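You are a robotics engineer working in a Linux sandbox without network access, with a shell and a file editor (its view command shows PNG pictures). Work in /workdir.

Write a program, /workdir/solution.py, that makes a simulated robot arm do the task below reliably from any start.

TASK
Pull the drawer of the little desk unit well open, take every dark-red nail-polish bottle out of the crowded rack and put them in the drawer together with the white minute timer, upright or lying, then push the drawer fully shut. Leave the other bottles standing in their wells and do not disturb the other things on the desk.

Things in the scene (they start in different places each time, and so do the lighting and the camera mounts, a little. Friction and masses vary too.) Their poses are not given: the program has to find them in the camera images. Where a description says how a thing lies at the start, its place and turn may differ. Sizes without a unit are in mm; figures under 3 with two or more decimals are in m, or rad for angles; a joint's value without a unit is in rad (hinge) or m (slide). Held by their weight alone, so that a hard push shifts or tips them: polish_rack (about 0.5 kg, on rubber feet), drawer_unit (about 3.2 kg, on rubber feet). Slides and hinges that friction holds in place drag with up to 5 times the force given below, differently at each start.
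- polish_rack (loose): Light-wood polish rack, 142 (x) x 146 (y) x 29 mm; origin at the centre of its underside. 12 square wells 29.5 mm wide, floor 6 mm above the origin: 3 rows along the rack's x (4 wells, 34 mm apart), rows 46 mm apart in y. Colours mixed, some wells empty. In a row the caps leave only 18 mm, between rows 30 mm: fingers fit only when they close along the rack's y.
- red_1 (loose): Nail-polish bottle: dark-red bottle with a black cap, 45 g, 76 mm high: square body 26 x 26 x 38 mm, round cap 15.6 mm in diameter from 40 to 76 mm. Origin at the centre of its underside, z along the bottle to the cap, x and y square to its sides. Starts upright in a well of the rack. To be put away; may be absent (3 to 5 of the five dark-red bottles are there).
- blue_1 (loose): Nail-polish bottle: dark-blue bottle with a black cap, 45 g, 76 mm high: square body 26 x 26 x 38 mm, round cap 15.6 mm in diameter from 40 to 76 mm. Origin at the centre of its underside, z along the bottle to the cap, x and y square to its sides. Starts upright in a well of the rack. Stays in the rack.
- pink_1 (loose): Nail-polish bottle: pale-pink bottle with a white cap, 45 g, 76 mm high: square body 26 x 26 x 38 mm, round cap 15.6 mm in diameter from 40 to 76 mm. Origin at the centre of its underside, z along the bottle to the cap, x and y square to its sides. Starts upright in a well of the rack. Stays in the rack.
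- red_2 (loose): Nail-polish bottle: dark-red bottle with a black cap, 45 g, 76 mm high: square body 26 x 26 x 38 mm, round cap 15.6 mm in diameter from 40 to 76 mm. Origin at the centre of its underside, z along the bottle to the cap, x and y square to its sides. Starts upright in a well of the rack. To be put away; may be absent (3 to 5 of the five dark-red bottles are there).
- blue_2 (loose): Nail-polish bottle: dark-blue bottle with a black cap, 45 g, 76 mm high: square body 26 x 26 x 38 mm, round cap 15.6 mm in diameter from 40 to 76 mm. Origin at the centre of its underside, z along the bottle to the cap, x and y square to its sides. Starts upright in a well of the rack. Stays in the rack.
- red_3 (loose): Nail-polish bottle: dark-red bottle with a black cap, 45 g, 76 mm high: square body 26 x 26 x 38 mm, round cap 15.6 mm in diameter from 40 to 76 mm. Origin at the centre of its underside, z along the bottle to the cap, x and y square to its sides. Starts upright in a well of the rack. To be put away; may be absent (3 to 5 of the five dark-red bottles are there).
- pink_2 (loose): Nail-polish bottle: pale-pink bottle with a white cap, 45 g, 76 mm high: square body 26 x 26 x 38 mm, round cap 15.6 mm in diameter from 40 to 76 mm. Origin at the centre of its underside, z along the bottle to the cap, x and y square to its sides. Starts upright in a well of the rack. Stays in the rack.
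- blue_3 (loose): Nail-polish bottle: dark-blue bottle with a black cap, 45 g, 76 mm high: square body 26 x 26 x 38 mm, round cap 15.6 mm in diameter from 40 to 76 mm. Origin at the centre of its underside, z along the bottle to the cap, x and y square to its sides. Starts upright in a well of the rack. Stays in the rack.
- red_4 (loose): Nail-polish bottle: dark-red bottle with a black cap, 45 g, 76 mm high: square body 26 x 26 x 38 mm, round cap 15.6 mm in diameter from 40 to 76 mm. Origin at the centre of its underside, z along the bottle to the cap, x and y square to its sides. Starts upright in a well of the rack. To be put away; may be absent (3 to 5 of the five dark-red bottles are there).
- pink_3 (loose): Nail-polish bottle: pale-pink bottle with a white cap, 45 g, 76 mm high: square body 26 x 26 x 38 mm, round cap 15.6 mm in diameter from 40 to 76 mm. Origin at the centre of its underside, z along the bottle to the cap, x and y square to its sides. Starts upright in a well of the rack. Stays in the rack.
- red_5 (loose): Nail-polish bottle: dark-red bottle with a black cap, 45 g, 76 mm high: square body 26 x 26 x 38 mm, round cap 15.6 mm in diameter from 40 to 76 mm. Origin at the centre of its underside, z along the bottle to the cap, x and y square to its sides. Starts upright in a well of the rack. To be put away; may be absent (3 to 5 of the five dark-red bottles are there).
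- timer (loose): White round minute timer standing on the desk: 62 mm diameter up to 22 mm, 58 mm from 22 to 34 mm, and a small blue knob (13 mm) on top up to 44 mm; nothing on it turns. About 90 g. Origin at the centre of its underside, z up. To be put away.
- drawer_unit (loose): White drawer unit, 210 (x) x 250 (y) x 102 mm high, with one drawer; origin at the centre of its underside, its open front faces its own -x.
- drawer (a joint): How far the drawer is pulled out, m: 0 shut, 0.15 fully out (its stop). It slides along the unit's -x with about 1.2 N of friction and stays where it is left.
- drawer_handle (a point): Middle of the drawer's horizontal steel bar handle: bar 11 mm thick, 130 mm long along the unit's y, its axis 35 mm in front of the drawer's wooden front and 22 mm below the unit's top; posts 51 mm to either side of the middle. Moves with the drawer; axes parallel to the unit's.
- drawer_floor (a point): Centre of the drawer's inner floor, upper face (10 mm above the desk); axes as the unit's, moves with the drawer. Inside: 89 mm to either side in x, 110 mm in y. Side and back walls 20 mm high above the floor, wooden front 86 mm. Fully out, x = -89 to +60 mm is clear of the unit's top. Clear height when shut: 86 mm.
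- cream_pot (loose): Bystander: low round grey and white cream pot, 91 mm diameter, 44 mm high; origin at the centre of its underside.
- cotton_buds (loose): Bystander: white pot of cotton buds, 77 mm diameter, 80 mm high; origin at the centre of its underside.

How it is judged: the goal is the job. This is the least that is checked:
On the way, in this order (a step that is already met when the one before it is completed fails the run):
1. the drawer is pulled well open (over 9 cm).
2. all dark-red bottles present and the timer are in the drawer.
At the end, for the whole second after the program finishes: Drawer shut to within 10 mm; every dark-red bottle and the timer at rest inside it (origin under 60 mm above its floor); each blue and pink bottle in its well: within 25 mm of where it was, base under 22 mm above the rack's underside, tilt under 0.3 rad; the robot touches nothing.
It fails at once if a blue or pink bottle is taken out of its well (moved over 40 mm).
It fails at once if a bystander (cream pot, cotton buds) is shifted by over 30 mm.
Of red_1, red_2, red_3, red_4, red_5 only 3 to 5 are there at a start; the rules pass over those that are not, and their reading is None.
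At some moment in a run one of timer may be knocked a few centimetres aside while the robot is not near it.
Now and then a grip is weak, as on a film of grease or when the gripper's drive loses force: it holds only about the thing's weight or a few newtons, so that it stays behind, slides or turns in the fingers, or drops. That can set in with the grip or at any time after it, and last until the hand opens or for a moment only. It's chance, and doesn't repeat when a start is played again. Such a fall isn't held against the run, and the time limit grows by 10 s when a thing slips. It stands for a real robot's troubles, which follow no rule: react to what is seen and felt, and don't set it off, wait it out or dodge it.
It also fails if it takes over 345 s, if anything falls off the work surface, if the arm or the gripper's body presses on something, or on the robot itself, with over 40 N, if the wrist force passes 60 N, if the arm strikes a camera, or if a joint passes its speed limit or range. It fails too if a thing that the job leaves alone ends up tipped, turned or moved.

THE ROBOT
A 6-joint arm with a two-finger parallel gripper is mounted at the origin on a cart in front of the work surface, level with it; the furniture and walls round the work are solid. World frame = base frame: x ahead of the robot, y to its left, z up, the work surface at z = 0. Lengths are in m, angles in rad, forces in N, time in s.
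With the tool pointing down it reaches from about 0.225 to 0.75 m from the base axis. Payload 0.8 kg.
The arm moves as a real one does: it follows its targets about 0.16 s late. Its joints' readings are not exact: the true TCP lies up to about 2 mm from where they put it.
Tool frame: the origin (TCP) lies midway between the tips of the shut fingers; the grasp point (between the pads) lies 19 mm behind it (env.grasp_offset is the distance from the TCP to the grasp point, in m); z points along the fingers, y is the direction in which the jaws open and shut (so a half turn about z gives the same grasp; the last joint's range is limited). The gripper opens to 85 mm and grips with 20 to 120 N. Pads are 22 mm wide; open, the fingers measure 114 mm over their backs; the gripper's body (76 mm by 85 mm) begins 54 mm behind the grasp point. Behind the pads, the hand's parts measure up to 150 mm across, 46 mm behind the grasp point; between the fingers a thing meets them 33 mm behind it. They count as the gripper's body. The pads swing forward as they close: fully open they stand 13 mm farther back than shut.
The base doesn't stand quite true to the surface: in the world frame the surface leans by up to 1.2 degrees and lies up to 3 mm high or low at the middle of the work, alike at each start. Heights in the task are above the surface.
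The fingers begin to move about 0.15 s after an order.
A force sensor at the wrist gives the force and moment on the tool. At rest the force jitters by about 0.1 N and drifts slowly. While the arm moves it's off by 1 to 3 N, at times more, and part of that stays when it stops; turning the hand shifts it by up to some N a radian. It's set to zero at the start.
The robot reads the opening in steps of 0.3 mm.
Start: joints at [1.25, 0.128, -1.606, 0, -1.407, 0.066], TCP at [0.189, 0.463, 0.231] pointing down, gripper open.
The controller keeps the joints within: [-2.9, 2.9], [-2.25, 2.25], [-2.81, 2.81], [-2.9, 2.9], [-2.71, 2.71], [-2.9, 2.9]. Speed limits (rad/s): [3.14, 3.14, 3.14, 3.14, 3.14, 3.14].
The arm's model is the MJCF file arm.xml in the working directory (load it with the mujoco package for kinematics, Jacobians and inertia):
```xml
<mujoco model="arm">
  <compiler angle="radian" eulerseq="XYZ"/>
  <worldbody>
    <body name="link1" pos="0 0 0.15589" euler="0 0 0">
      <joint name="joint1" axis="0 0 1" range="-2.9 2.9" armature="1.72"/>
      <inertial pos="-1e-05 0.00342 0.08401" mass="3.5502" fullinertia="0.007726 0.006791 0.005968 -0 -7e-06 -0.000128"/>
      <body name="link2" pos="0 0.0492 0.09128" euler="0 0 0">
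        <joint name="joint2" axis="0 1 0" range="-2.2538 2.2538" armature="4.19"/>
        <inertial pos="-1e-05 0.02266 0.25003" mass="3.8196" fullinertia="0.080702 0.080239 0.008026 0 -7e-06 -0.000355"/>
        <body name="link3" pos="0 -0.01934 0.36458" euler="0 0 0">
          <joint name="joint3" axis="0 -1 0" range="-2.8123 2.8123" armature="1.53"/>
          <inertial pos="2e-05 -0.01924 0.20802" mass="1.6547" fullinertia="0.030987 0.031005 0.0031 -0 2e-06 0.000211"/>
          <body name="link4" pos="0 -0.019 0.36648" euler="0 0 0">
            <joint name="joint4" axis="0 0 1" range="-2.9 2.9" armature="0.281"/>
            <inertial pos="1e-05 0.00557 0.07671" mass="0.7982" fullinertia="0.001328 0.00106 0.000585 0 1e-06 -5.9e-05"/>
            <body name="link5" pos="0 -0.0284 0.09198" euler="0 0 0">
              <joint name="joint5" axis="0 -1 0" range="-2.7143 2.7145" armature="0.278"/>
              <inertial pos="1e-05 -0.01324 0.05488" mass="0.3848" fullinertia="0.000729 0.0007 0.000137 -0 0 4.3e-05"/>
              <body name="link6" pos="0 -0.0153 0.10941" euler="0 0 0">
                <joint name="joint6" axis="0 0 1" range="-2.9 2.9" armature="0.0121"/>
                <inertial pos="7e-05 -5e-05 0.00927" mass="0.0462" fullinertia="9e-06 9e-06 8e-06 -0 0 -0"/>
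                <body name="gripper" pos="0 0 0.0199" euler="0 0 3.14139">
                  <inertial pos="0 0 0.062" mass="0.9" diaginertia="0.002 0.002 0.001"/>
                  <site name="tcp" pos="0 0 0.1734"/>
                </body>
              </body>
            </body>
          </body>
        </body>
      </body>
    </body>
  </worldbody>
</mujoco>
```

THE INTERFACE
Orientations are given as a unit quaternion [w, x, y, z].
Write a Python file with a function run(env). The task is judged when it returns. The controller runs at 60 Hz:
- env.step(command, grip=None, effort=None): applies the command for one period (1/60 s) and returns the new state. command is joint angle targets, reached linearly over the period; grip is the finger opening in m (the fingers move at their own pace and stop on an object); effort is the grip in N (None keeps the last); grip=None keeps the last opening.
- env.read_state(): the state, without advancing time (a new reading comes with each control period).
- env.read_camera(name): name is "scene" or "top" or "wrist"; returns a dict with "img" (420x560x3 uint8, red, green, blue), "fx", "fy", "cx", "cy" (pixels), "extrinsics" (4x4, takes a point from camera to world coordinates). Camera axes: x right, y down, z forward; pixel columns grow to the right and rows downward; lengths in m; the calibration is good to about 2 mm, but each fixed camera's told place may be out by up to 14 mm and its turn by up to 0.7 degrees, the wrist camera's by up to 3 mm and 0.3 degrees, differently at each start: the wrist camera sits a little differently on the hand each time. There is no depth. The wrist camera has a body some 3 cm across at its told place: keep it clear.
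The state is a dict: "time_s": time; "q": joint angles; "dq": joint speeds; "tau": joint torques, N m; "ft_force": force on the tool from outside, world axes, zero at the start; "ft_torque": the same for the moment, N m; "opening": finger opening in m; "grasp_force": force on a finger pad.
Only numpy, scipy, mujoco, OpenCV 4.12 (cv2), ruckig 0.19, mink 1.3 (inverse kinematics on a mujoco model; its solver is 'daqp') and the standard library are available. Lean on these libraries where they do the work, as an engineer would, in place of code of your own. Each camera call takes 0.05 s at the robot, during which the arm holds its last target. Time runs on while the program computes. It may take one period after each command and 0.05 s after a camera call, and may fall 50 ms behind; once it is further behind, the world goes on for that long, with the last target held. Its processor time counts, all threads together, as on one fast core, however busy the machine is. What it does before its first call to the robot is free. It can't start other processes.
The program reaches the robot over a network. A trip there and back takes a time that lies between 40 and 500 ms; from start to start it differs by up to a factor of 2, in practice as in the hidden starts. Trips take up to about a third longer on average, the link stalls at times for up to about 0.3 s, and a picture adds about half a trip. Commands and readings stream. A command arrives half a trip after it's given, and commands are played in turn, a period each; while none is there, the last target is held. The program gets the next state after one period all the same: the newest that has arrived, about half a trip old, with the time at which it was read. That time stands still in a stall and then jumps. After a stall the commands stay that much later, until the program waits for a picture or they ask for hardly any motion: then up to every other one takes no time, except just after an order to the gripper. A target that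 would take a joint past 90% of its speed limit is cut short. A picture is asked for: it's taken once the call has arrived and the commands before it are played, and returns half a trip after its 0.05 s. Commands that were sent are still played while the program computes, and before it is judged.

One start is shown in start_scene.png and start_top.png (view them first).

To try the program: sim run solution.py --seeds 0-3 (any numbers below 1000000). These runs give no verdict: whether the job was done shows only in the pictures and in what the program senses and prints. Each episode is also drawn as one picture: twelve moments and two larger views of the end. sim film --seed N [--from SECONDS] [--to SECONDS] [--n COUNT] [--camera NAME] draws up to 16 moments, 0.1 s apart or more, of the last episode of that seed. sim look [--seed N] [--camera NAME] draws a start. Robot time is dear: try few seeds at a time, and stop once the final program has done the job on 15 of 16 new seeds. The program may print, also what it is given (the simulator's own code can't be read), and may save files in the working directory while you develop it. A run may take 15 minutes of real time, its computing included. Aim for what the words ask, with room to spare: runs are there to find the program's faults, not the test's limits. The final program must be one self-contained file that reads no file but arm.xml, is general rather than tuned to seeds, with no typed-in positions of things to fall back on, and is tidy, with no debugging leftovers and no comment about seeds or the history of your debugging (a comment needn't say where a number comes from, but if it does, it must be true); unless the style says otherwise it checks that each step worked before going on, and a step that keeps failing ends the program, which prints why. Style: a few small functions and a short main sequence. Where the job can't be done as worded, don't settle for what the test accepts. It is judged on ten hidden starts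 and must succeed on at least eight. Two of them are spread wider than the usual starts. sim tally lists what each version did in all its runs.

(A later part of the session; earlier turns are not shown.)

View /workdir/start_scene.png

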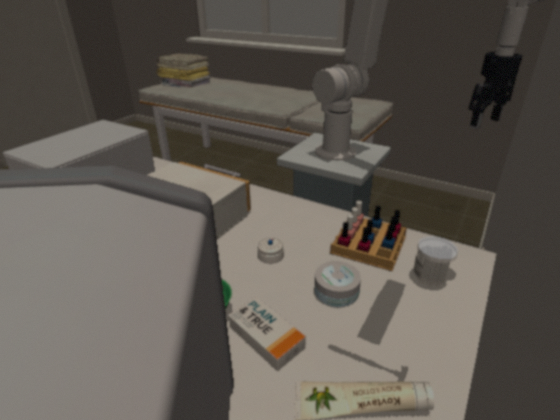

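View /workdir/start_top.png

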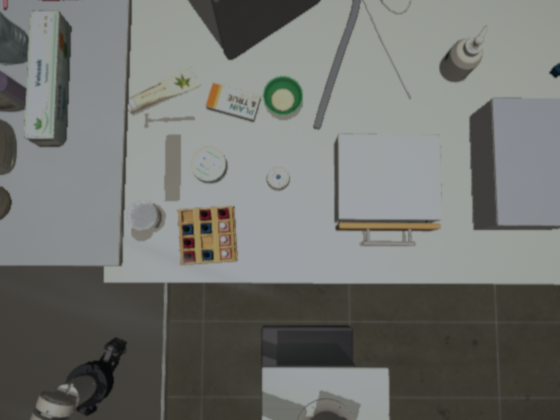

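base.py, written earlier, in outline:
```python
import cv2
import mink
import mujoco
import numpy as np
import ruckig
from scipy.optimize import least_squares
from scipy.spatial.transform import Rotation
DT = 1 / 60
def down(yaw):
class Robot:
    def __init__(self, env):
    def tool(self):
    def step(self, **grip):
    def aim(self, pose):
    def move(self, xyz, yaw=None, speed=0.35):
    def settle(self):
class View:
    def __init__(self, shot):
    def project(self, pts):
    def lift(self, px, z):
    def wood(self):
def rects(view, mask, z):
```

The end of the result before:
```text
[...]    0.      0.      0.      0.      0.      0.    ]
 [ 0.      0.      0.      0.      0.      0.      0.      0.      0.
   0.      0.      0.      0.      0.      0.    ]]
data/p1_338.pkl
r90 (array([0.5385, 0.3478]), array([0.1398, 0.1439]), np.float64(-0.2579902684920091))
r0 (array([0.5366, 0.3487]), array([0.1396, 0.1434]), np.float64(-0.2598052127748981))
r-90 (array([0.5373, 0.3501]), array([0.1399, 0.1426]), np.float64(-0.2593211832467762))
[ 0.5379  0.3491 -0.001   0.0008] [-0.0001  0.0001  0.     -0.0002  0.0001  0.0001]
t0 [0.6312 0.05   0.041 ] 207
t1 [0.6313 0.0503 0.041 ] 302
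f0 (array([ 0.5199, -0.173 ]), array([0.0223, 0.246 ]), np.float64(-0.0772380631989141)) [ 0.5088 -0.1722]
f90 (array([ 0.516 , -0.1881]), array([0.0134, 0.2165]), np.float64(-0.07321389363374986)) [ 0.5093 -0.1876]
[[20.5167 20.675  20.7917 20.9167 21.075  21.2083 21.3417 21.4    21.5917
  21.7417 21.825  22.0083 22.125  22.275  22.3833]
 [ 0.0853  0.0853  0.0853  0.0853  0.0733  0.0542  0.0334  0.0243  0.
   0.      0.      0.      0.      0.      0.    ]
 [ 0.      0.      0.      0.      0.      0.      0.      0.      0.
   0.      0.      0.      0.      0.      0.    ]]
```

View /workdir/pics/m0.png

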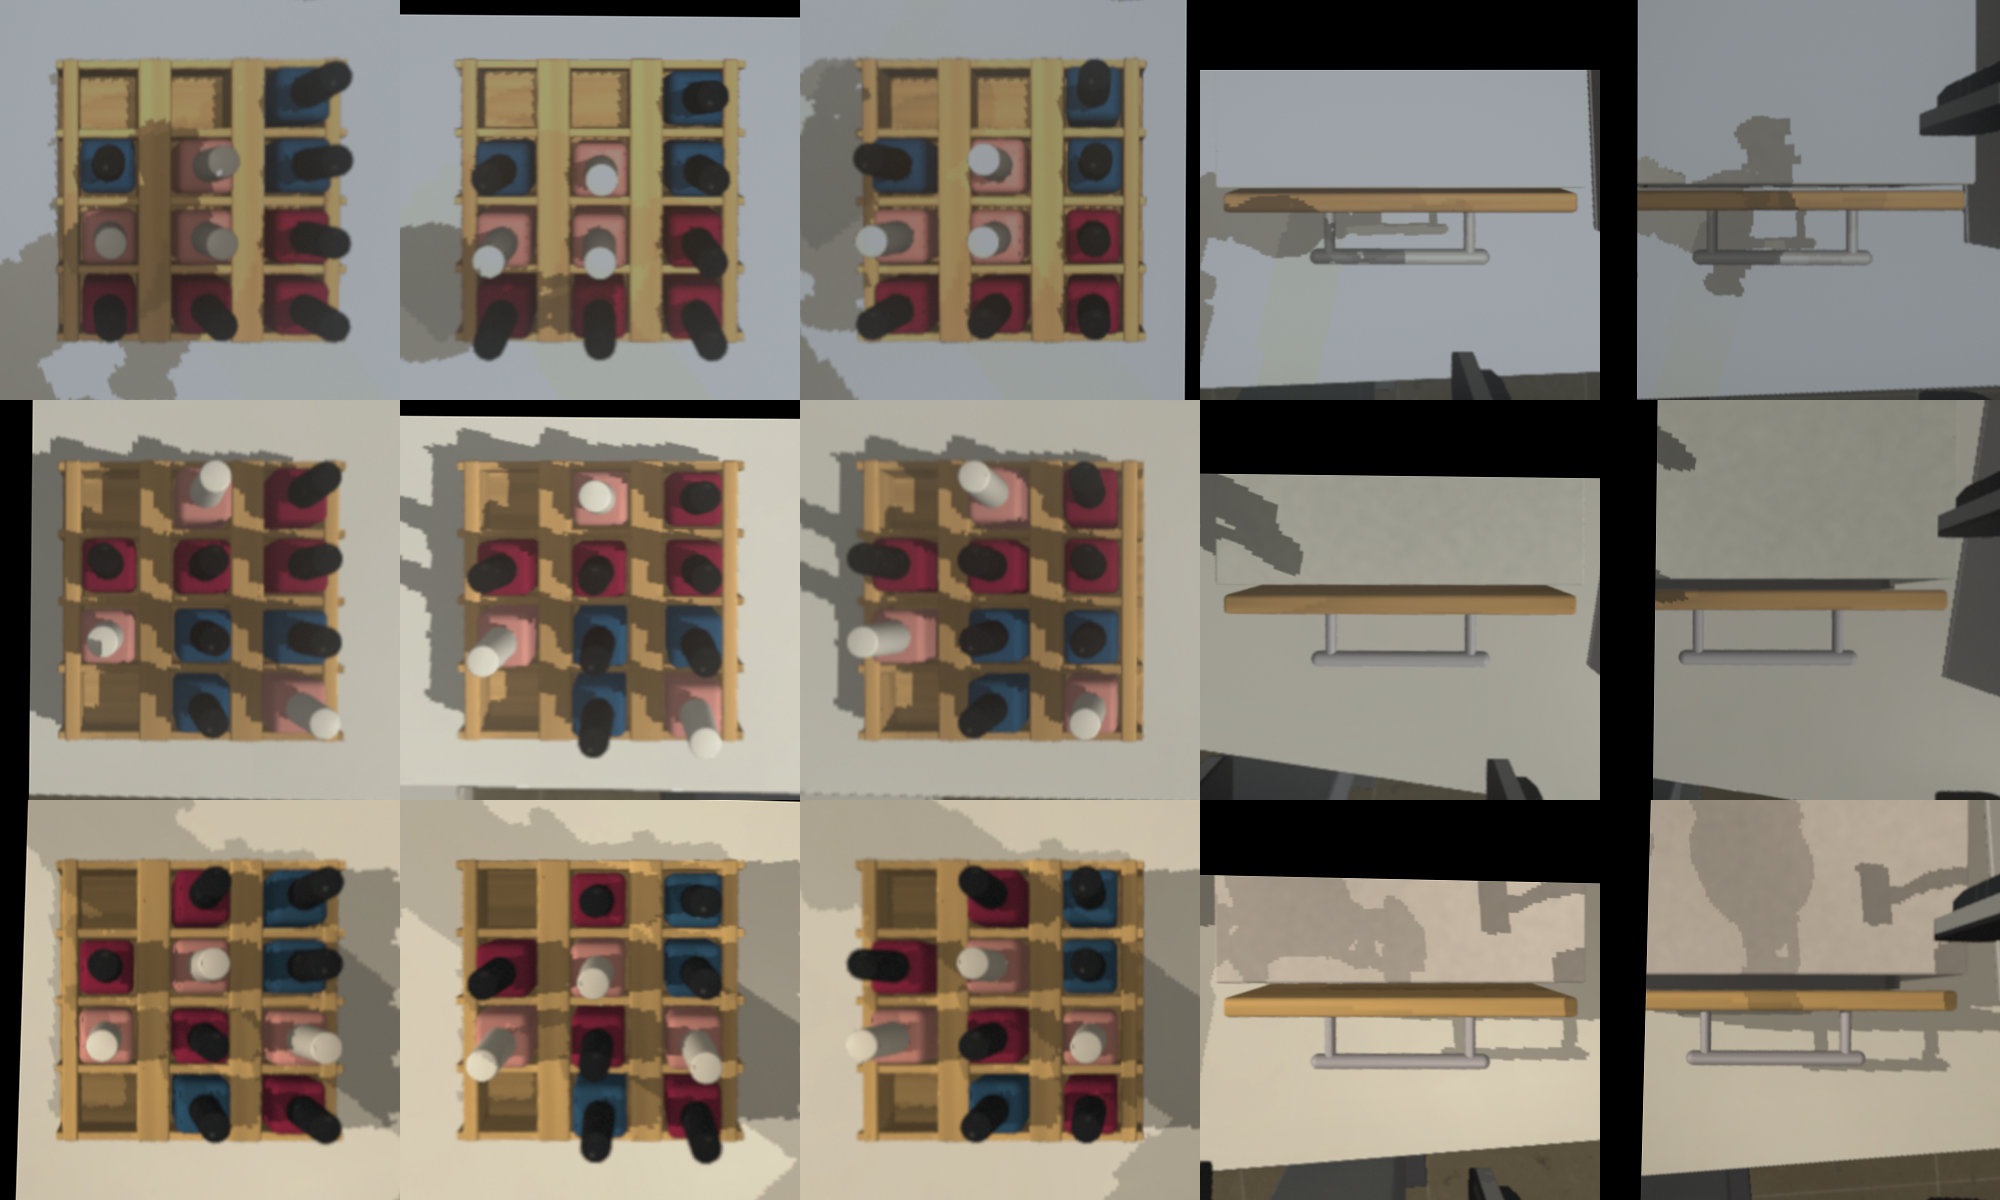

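```bash
cd /workdir; cat base.py > probe2.py; cat >> probe2.py <<'E'
import pickle
def run(env):
    np.set_printoptions(precision=4,suppress=True)
    r=Robot(env); shots={}
    def snap(n,cam='wrist'):
        c=env.read_camera(cam); c=dict(c); c['tool']=r.tool(); c['cmd']=r.pose.copy(); c['open']=r.state['opening']; shots[n]=c
        return View(c)
    def wait(n):
        for i in range(n): r.step()
    def feel(d,dist,v,lim):
        r.settle();f0=r.state['ft_force'].copy();p0=r.pose.copy();d=np.array(d,float)
        for s in np.arange(0,dist,v*DT):
            r.aim(p0+np.r_[d*s,0]);r.step()
            if -(r.state['ft_force']-f0)@d>lim:break
        p=r.tool()[:3,3];t=r.state['time_s'];c=r.pose.copy();n=len(r.log)
        r.move(p-d*.001);wait(50)
        print('touch',t,p,c,'peak',np.abs(np.array(r.log[n:])[:,8:11]-f0).max(0),'now',r.state['ft_force']-f0)
    rack,front,timer,_=coarse(snap('top','top'))
    def look(p,yaw,n,z=0.18):
        r.move(np.r_[p[:2],z]-down(yaw)@[0.035,0.02,0],yaw); r.settle(); return snap(n)
    r.step(grip=0.)
    r.move([0.33,0.3,0.18],0)
    for p in [(0.42,0.1),(0.72,0.03),(0.68,0.22),(0.42,-0.25),(0.43,0.42)]:
        r.move(np.r_[p,.15]);r.move(np.r_[p,.012]);feel([0,0,-1],.025,.004,3);r.move(np.r_[p,.15])
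    v=look(front[0],front[2],'f0',0.22)
    c,sz,a=min(rects(v,v.wood()&(v.s>.33),0.096),key=lambda r:np.abs(r[1]-[.02,.25]).sum())
    ex=np.array([np.cos(a),np.sin(a),0]);h=np.r_[c,0]-ex*(sz[0]/2+.035)
    r.step(grip=.028);r.move(h+[0,0,.13],a+np.pi/2);r.move(h+[0,0,.066],speed=.08);r.settle();snap('h');print(r.state)
    r.step(grip=0,effort=40);wait(70);print(r.state);snap('h2')
    r.move(r.pose[:3]-ex*.1,speed=.08);feel(-ex,.06,.008,8)
    r.step(grip=.028);wait(60);h=r.pose[:3].copy();r.move(h+[0,0,.12])
    look(h+ex*.12,a,'open',.24);look(h+ex*.035,a,'open2',.22)
    r.step(grip=0);p=(h+ex*.12)[:2]
    r.move(np.r_[p,.15]);r.move(np.r_[p,.022]);feel([0,0,-1],.025,.008,3);r.move(np.r_[p,.18])
    r.move([.25,.35,.18]);r.settle();snap('top2','top')
    shots['log']=np.array(r.log)
    pickle.dump(shots,open('data/p2.pkl','wb'))
E
sim run probe2.py --seeds 20; python3 -c "
import cv2,numpy as np,pickle
d=pickle.load(open('data/p2.pkl','rb'));L=d.pop('log')
a=[v['img'][...,::-1] for v in d.values()][1:]
cv2.imwrite('pics/m0.png',np.vstack([np.hstack(a[i*3:i*3+3]) for i in range(2)]))
import matplotlib"
```

View /workdir/pics/m0.png

```text
seed 20: ran (84.47 s)
  peaks (forces smoothed over 0.04 s; joint_speed as a share of its limit): {'wrist_N': 28.17, 'joint_speed': 0.47}
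  printed:
    touch 8.5 [ 0.42    0.1    -0.0009] [ 0.42    0.1    -0.0033 -0.    ] peak [ 8.0326  1.4077 23.9315] now [ 0.0492 -0.0105 -0.0146]
    touch 16.2167 [0.72   0.03   0.0041] [ 0.72    0.03    0.0013 -0.    ] peak [ 5.4162  0.3497 11.7309] now [0.4591 0.2774 0.9568]
    touch 24.25 [0.68   0.22   0.0021] [ 0.68    0.22   -0.0011 -0.    ] peak [ 6.426   1.7355 13.9996] now [-0.4329  0.0005  2.3549]
    touch 33.1167 [ 0.42   -0.25    0.0016] [ 0.42   -0.25   -0.0011 -0.    ] peak [ 6.3858  5.2848 22.3204] now [ 0.0427 -0.0816 -0.6499]
    touch 43.7083 [ 0.43   0.42  -0.003] [ 0.43    0.42   -0.0059 -0.    ] peak [ 4.9104  3.9025 17.652 ] now [ 0.3445  0.206  -0.0114]
    {'time_s': 52.7417, 'q': array([-0.3474,  0.3912, -1.6679,  0.0001, -1.082 , -2.0768]), 'dq': array([0.0022, 0.    , 0.0002, 0.0004, 0.0028, 0.0012]), 'tau': array([ -1.0906, -18.01  ,   9.9015,  -0.699 ,   0.2792,  -0.0242]), 'ft_force': array([-2.6977, -1.4842, -0.1671]), 'ft_torque': array([-0.0294,  0.0238, -0.0408]), 'grasp_force': 0.0, 'opening': 0.028128}
    {'time_s': 54.4333, 'q': array([-0.3473,  0.3916, -1.6682,  0.0001, -1.0807, -2.0768]), 'dq': array([-0.0022, -0.0014, -0.0008,  0.0012,  0.0003,  0.0001]), 'tau': array([ -1.6266, -18.0598,   9.5538,  -0.7854,  -0.0465,   0.0068]), 'ft_force': array([-2.4482,  1.0015,  3.6716]), 'ft_torque': array([ 0.3983, -0.0098, -0.0473]), 'grasp_force': 40.504884123802185, 'opening': 0.009376}
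    touch 64.6333 [ 0.3491 -0.2392  0.0644] [ 0.3423 -0.2413  0.066   1.7296] peak [10.6656  4.1553  8.0037] now [-10.4408  -3.3987   6.9605]
    touch 77.1833 [ 0.4686 -0.2201  0.0123] [ 0.4686 -0.2201  0.0079  0.1588] peak [ 6.9782  5.9222 27.4666] now [ 0.2701 -0.0027 -0.0724]
seed 20 drawn, picture: /workdir/pics/film_5_20.png
1 run
Traceback (most recent call last):
  File "<string>", line 6, in <module>
    import matplotlib
ModuleNotFoundError: No module named 'matplotlib'
```

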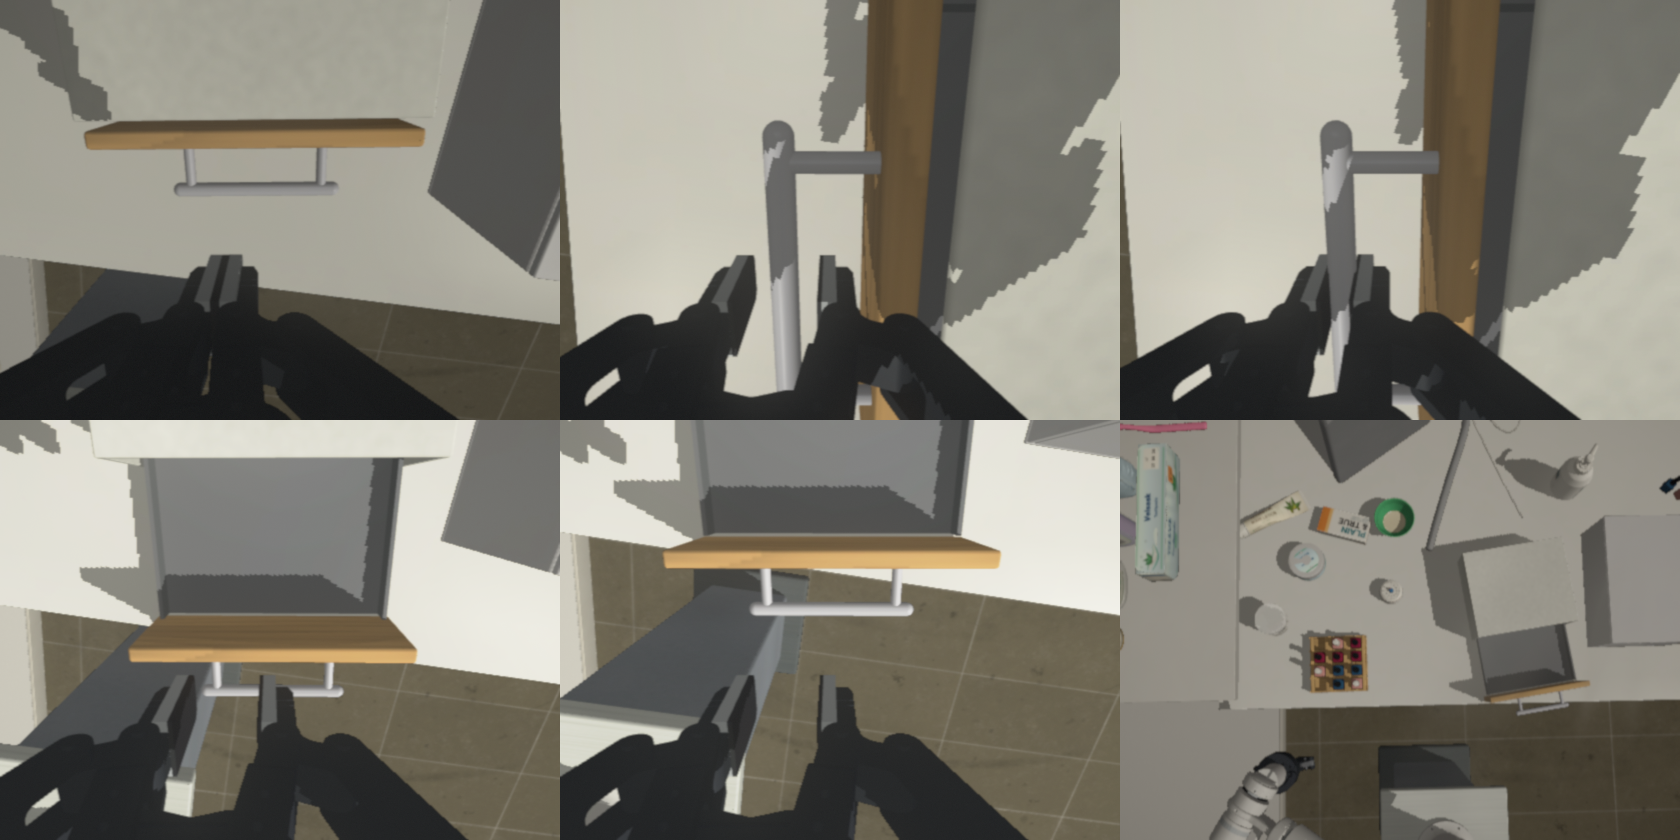

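```bash
cd /workdir; python3 -c "
import numpy as np,pickle
from base import *
np.set_printoptions(precision=4,suppress=True,linewidth=170)
d=pickle.load(open('data/p2.pkl','rb'));L=d.pop('log')
for a,b,k in [(7.7,9.6,6),(54.4,67,20),(76.8,78.3,5)]:
  print(L[(L[:,0]>a)&(L[:,0]<b)][::k][:,[0,1,3,5,7,8,9,10,11,12]])
for n in ['f0','open','open2','top','top2']:
  v=View(d[n]);c,sz,a=min(rects(v,v.wood()&(v.s>.33)&(v.v>.4),0.096),key=lambda r:np.abs(r[1]-[.02,.25]).sum());print(n,c-sz[0]/2*np.array([np.cos(a),np.sin(a)]),sz,a)
v=View(d['open']);print(v.lift([270,37],.104),v.lift([270,194],.03))
"
```

```text
[[ 7.7083  0.42   -0.0001  0.42    0.0021  5.8172 -2.1813  0.0139  0.      0.    ]
 [ 7.8083  0.42   -0.0005  0.42    0.0018  5.9529 -2.1148 -0.0128  0.      0.    ]
 [ 7.9167  0.42   -0.0009  0.42    0.0013  5.8747 -2.1182  0.1495  0.      0.    ]
 [ 8.0083  0.42   -0.0013  0.42    0.001   5.929  -1.9942  0.1955  0.      0.    ]
 [ 8.1167  0.42   -0.0017  0.42    0.0005  5.7458 -2.0567  0.1871  0.      0.    ]
 [ 8.2083  0.42   -0.0021  0.42    0.0002  6.0592 -1.9624 -0.0501  0.      0.    ]
 [ 8.275   0.42   -0.0025  0.42   -0.0001  5.8697 -2.1002  0.2755  0.      0.    ]
 [ 8.375   0.42   -0.0029  0.42   -0.0005  5.8163 -2.1926  0.2122  0.      0.    ]
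 [ 8.5167  0.42   -0.0033  0.42   -0.001   5.0234 -2.4255  4.3148  0.      2.1703]
 [ 8.625   0.42   -0.002   0.42   -0.001   3.8775 -2.5447  8.8347  0.      4.3762]
 [ 8.7167  0.42   -0.      0.42   -0.0011  2.6995 -2.4729 12.7835  0.      6.3792]
 [ 8.8083  0.42    0.0001  0.42   -0.0011  1.6391 -2.8346 16.7988  0.      8.4168]
 [ 8.8917  0.42    0.0001  0.4201 -0.0011  0.0564 -3.1399 20.2843  0.     10.1179]
 [ 9.0083  0.42    0.0001  0.4201 -0.0011 -1.8218 -3.4407 23.696   0.     11.9635]
 [ 9.1167  0.42    0.0001  0.42   -0.0011  0.8472 -3.2093 16.4595  0.      8.2037]
 [ 9.2167  0.42    0.0001  0.4201 -0.0009  4.1022 -2.5921  3.2188  0.      1.5695]
 [ 9.325   0.42    0.0001  0.42   -0.0009  5.6458 -2.1799  0.3114  0.      0.0884]
 [ 9.3917  0.42    0.0001  0.42   -0.0007  5.9867 -1.9916  0.2219  0.      0.    ]
 [ 9.5167  0.42    0.0001  0.4199 -0.0004  5.913  -2.0137  0.197   0.      0.    ]]
[[ 54.4167   0.5002   0.066    0.5006   0.0661  -2.4228   1.0912   3.93     0.0094  40.505 ]
 [ 55.4167   0.4841   0.066    0.5006   0.0661  -2.4604   1.1519   3.8478   0.0094  40.5049]
 [ 55.6833   0.4574   0.066    0.5005   0.0661   2.6778   1.4012   1.6438   0.0094  40.3196]
 [ 56.0917   0.4308   0.066    0.4742   0.0658   3.2326   0.5639  -0.4283   0.0094  40.118 ]
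 [ 56.3917   0.4046   0.066    0.45     0.0655   2.857    1.3327  -1.2831   0.0094  40.0082]
 [ 56.7333   0.4014   0.066    0.4223   0.0651   2.9616   2.1583  -2.7955   0.0094  39.8838]
 [ 57.0417   0.4014   0.066    0.4032   0.0649   1.9814   2.1097  -3.5016   0.0094  39.8052]
 [ 57.4      0.4001   0.066    0.4019   0.0648   2.3988   2.1388  -3.1575   0.0094  39.8547]
 [ 57.7417   0.3975   0.066    0.4018   0.0648   2.6542   2.2414  -3.0254   0.0094  39.856 ]
 [ 58.075    0.3949   0.066    0.3996   0.0648   2.3494   2.0024  -3.4433   0.0094  39.8375]
 [ 58.4083   0.3922   0.066    0.397    0.0648   2.2946   2.0355  -3.2187   0.0094  39.8203]
 [ 58.7333   0.3896   0.066    0.3945   0.0647   2.2902   2.4183  -3.7822   0.0094  39.8099]
 [ 59.0583   0.387    0.066    0.3919   0.0647   2.2246   2.727   -3.56     0.0094  39.8064]
 [ 59.4333   0.3843   0.066    0.3889   0.0647   1.975    2.4015  -3.717    0.0094  39.7834]
 [ 59.75     0.3817   0.066    0.3863   0.0646   2.4783   2.5719  -4.0088   0.0094  39.7789]
 [ 60.0917   0.3791   0.066    0.3836   0.0646   2.5591   2.9013  -4.0048   0.0094  39.758 ]
 [ 60.4167   0.3764   0.066    0.3811   0.0646   2.3485   2.3825  -4.3091   0.0094  39.752 ]
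 [ 60.7583   0.3738   0.066    0.3785   0.0646   2.8317   2.7808  -4.2071   0.0094  39.7329]
 [ 61.0667   0.3712   0.066    0.376    0.0645   2.3833   2.5281  -4.3984   0.0094  39.7213]
 [ 61.3667   0.3685   0.066    0.3736   0.0645   2.5602   2.5328  -4.6212   0.0094  39.7197]
 [ 61.7583   0.3659   0.066    0.3705   0.0645   2.3651   2.6242  -4.7163   0.0094  39.6953]
 [ 62.05     0.3633   0.066    0.3681   0.0644   2.4991   2.6947  -4.9049   0.0094  39.6924]
 [ 62.425    0.3606   0.066    0.3651   0.0644   2.4439   2.9989  -4.926    0.0094  39.6697]
 [ 62.7417   0.358    0.066    0.3626   0.0644   2.2047   2.5841  -5.3143   0.0094  39.6605]
 [ 63.0917   0.3554   0.066    0.3598   0.0643   2.5224   2.7723  -5.462    0.0094  39.6475]
 [ 63.425    0.3527   0.066    0.3588   0.0645   7.3741   0.5506  -9.8068   0.0094  39.3263]
 [ 63.7167   0.3501   0.066    0.3565   0.0644   7.1894   0.4238 -10.214    0.0094  39.3169]
 [ 64.0917   0.3475   0.066    0.3535   0.0644   7.0013   0.2742 -10.5084   0.0094  39.2789]
 [ 64.3917   0.3448   0.066    0.351    0.0644   7.2444  -0.1647 -10.5615   0.0094  39.2668]
 [ 64.6333   0.3423   0.066    0.3491   0.0644   7.1867   0.3327 -10.6131   0.0094  39.2573]
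 [ 65.0833   0.3501   0.0644   0.3458   0.0643   7.0008   0.0699 -10.6682   0.0094  39.2403]
 [ 65.4083   0.3501   0.0644   0.3441   0.0642   4.4908  -1.3857  -8.3878   0.0094  39.4953]
 [ 65.75     0.3501   0.0644   0.3469   0.0639  -8.3123  -1.1952   4.088    0.0094  40.6904]
 [ 66.0833   0.3501   0.0644   0.3471   0.0639  -8.3614  -1.4441   3.6937   0.0094  40.6946]
 [ 66.425    0.3501   0.0644   0.3471   0.0639  -8.2452  -1.1067   4.0521   0.0094  40.6942]
 [ 66.7583   0.3501   0.0644   0.3501   0.0643  -2.6393  -1.3682  -0.2341   0.0281   0.    ]]
[[76.8083  0.4686  0.0109  0.4686  0.0152  5.5069 -1.4422  0.0367  0.      0.    ]
 [76.9     0.4686  0.0103  0.4686  0.0145  5.2913 -1.2521  0.3748  0.      0.    ]
 [76.975   0.4686  0.0096  0.4686  0.0139  5.362  -1.211  -0.1255  0.      0.    ]
 [77.0333  0.4686  0.0089  0.4685  0.0134  5.3026 -1.3893  0.0366  0.      0.    ]
 [77.1333  0.4686  0.0083  0.4686  0.0126  5.1972 -1.1775 -0.0267  0.      0.    ]
 [77.2333  0.4686  0.0079  0.4686  0.0123  3.6575 -0.6831  7.1434 -0.      3.5374]
 [77.2917  0.4686  0.0093  0.4686  0.0123  2.3397 -0.3155 10.0299 -0.      5.0191]
 [77.375   0.4686  0.0121  0.4686  0.0121  1.0653  0.1973 14.9503 -0.      7.4016]
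 [77.4833  0.4686  0.0133  0.4686  0.012  -0.9081  0.9697 20.8791 -0.     10.4338]
 [77.5667  0.4686  0.0133  0.4688  0.012  -1.278   2.8291 24.2828 -0.     12.1612]
 [77.6083  0.4686  0.0133  0.469   0.012  -1.7705  3.6782 25.8235 -0.     13.0018]
 [77.65    0.4686  0.0133  0.4692  0.0119 -1.5247  4.4414 27.1143 -0.     13.6122]
 [77.8167  0.4686  0.0133  0.4695  0.012   0.1425  3.3209 20.0649 -0.      9.8972]
 [77.8917  0.4686  0.0133  0.4695  0.0123  3.4605  0.8443  7.1239 -0.      3.5251]
 [77.975   0.4686  0.0133  0.4694  0.0124  5.4562 -0.3894  2.2708 -0.      1.0559]
 [78.0667  0.4686  0.0133  0.4692  0.0125  5.8405 -1.6086  0.5132  0.      0.2244]
 [78.15    0.4686  0.0133  0.4687  0.0125  5.4388 -1.527   0.0703  0.      0.0734]
 [78.2333  0.4686  0.0133  0.4684  0.0126  5.2473 -1.467  -0.0171  0.      0.    ]
 [78.25    0.4686  0.0133  0.4684  0.0126  5.2772 -1.4434  0.0247  0.      0.    ]]
f0 [ 0.5347 -0.2105] [0.019  0.2452] 0.15882453582570957
open [ 0.3809 -0.2346] [0.0416 0.244 ] 0.15207437121349704
open2 [ 0.3813 -0.2336] [0.0216 0.2438] 0.1590903359472563
top [ 0.5382 -0.2605] [0.0134 0.168 ] 0.14917129259871528
top2 [ 0.3802 -0.2456] [0.0142 0.2444] 0.15796466768875025
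[ 0.5397 -0.2076  0.104 ] [ 0.4027 -0.2292  0.03  ]
```

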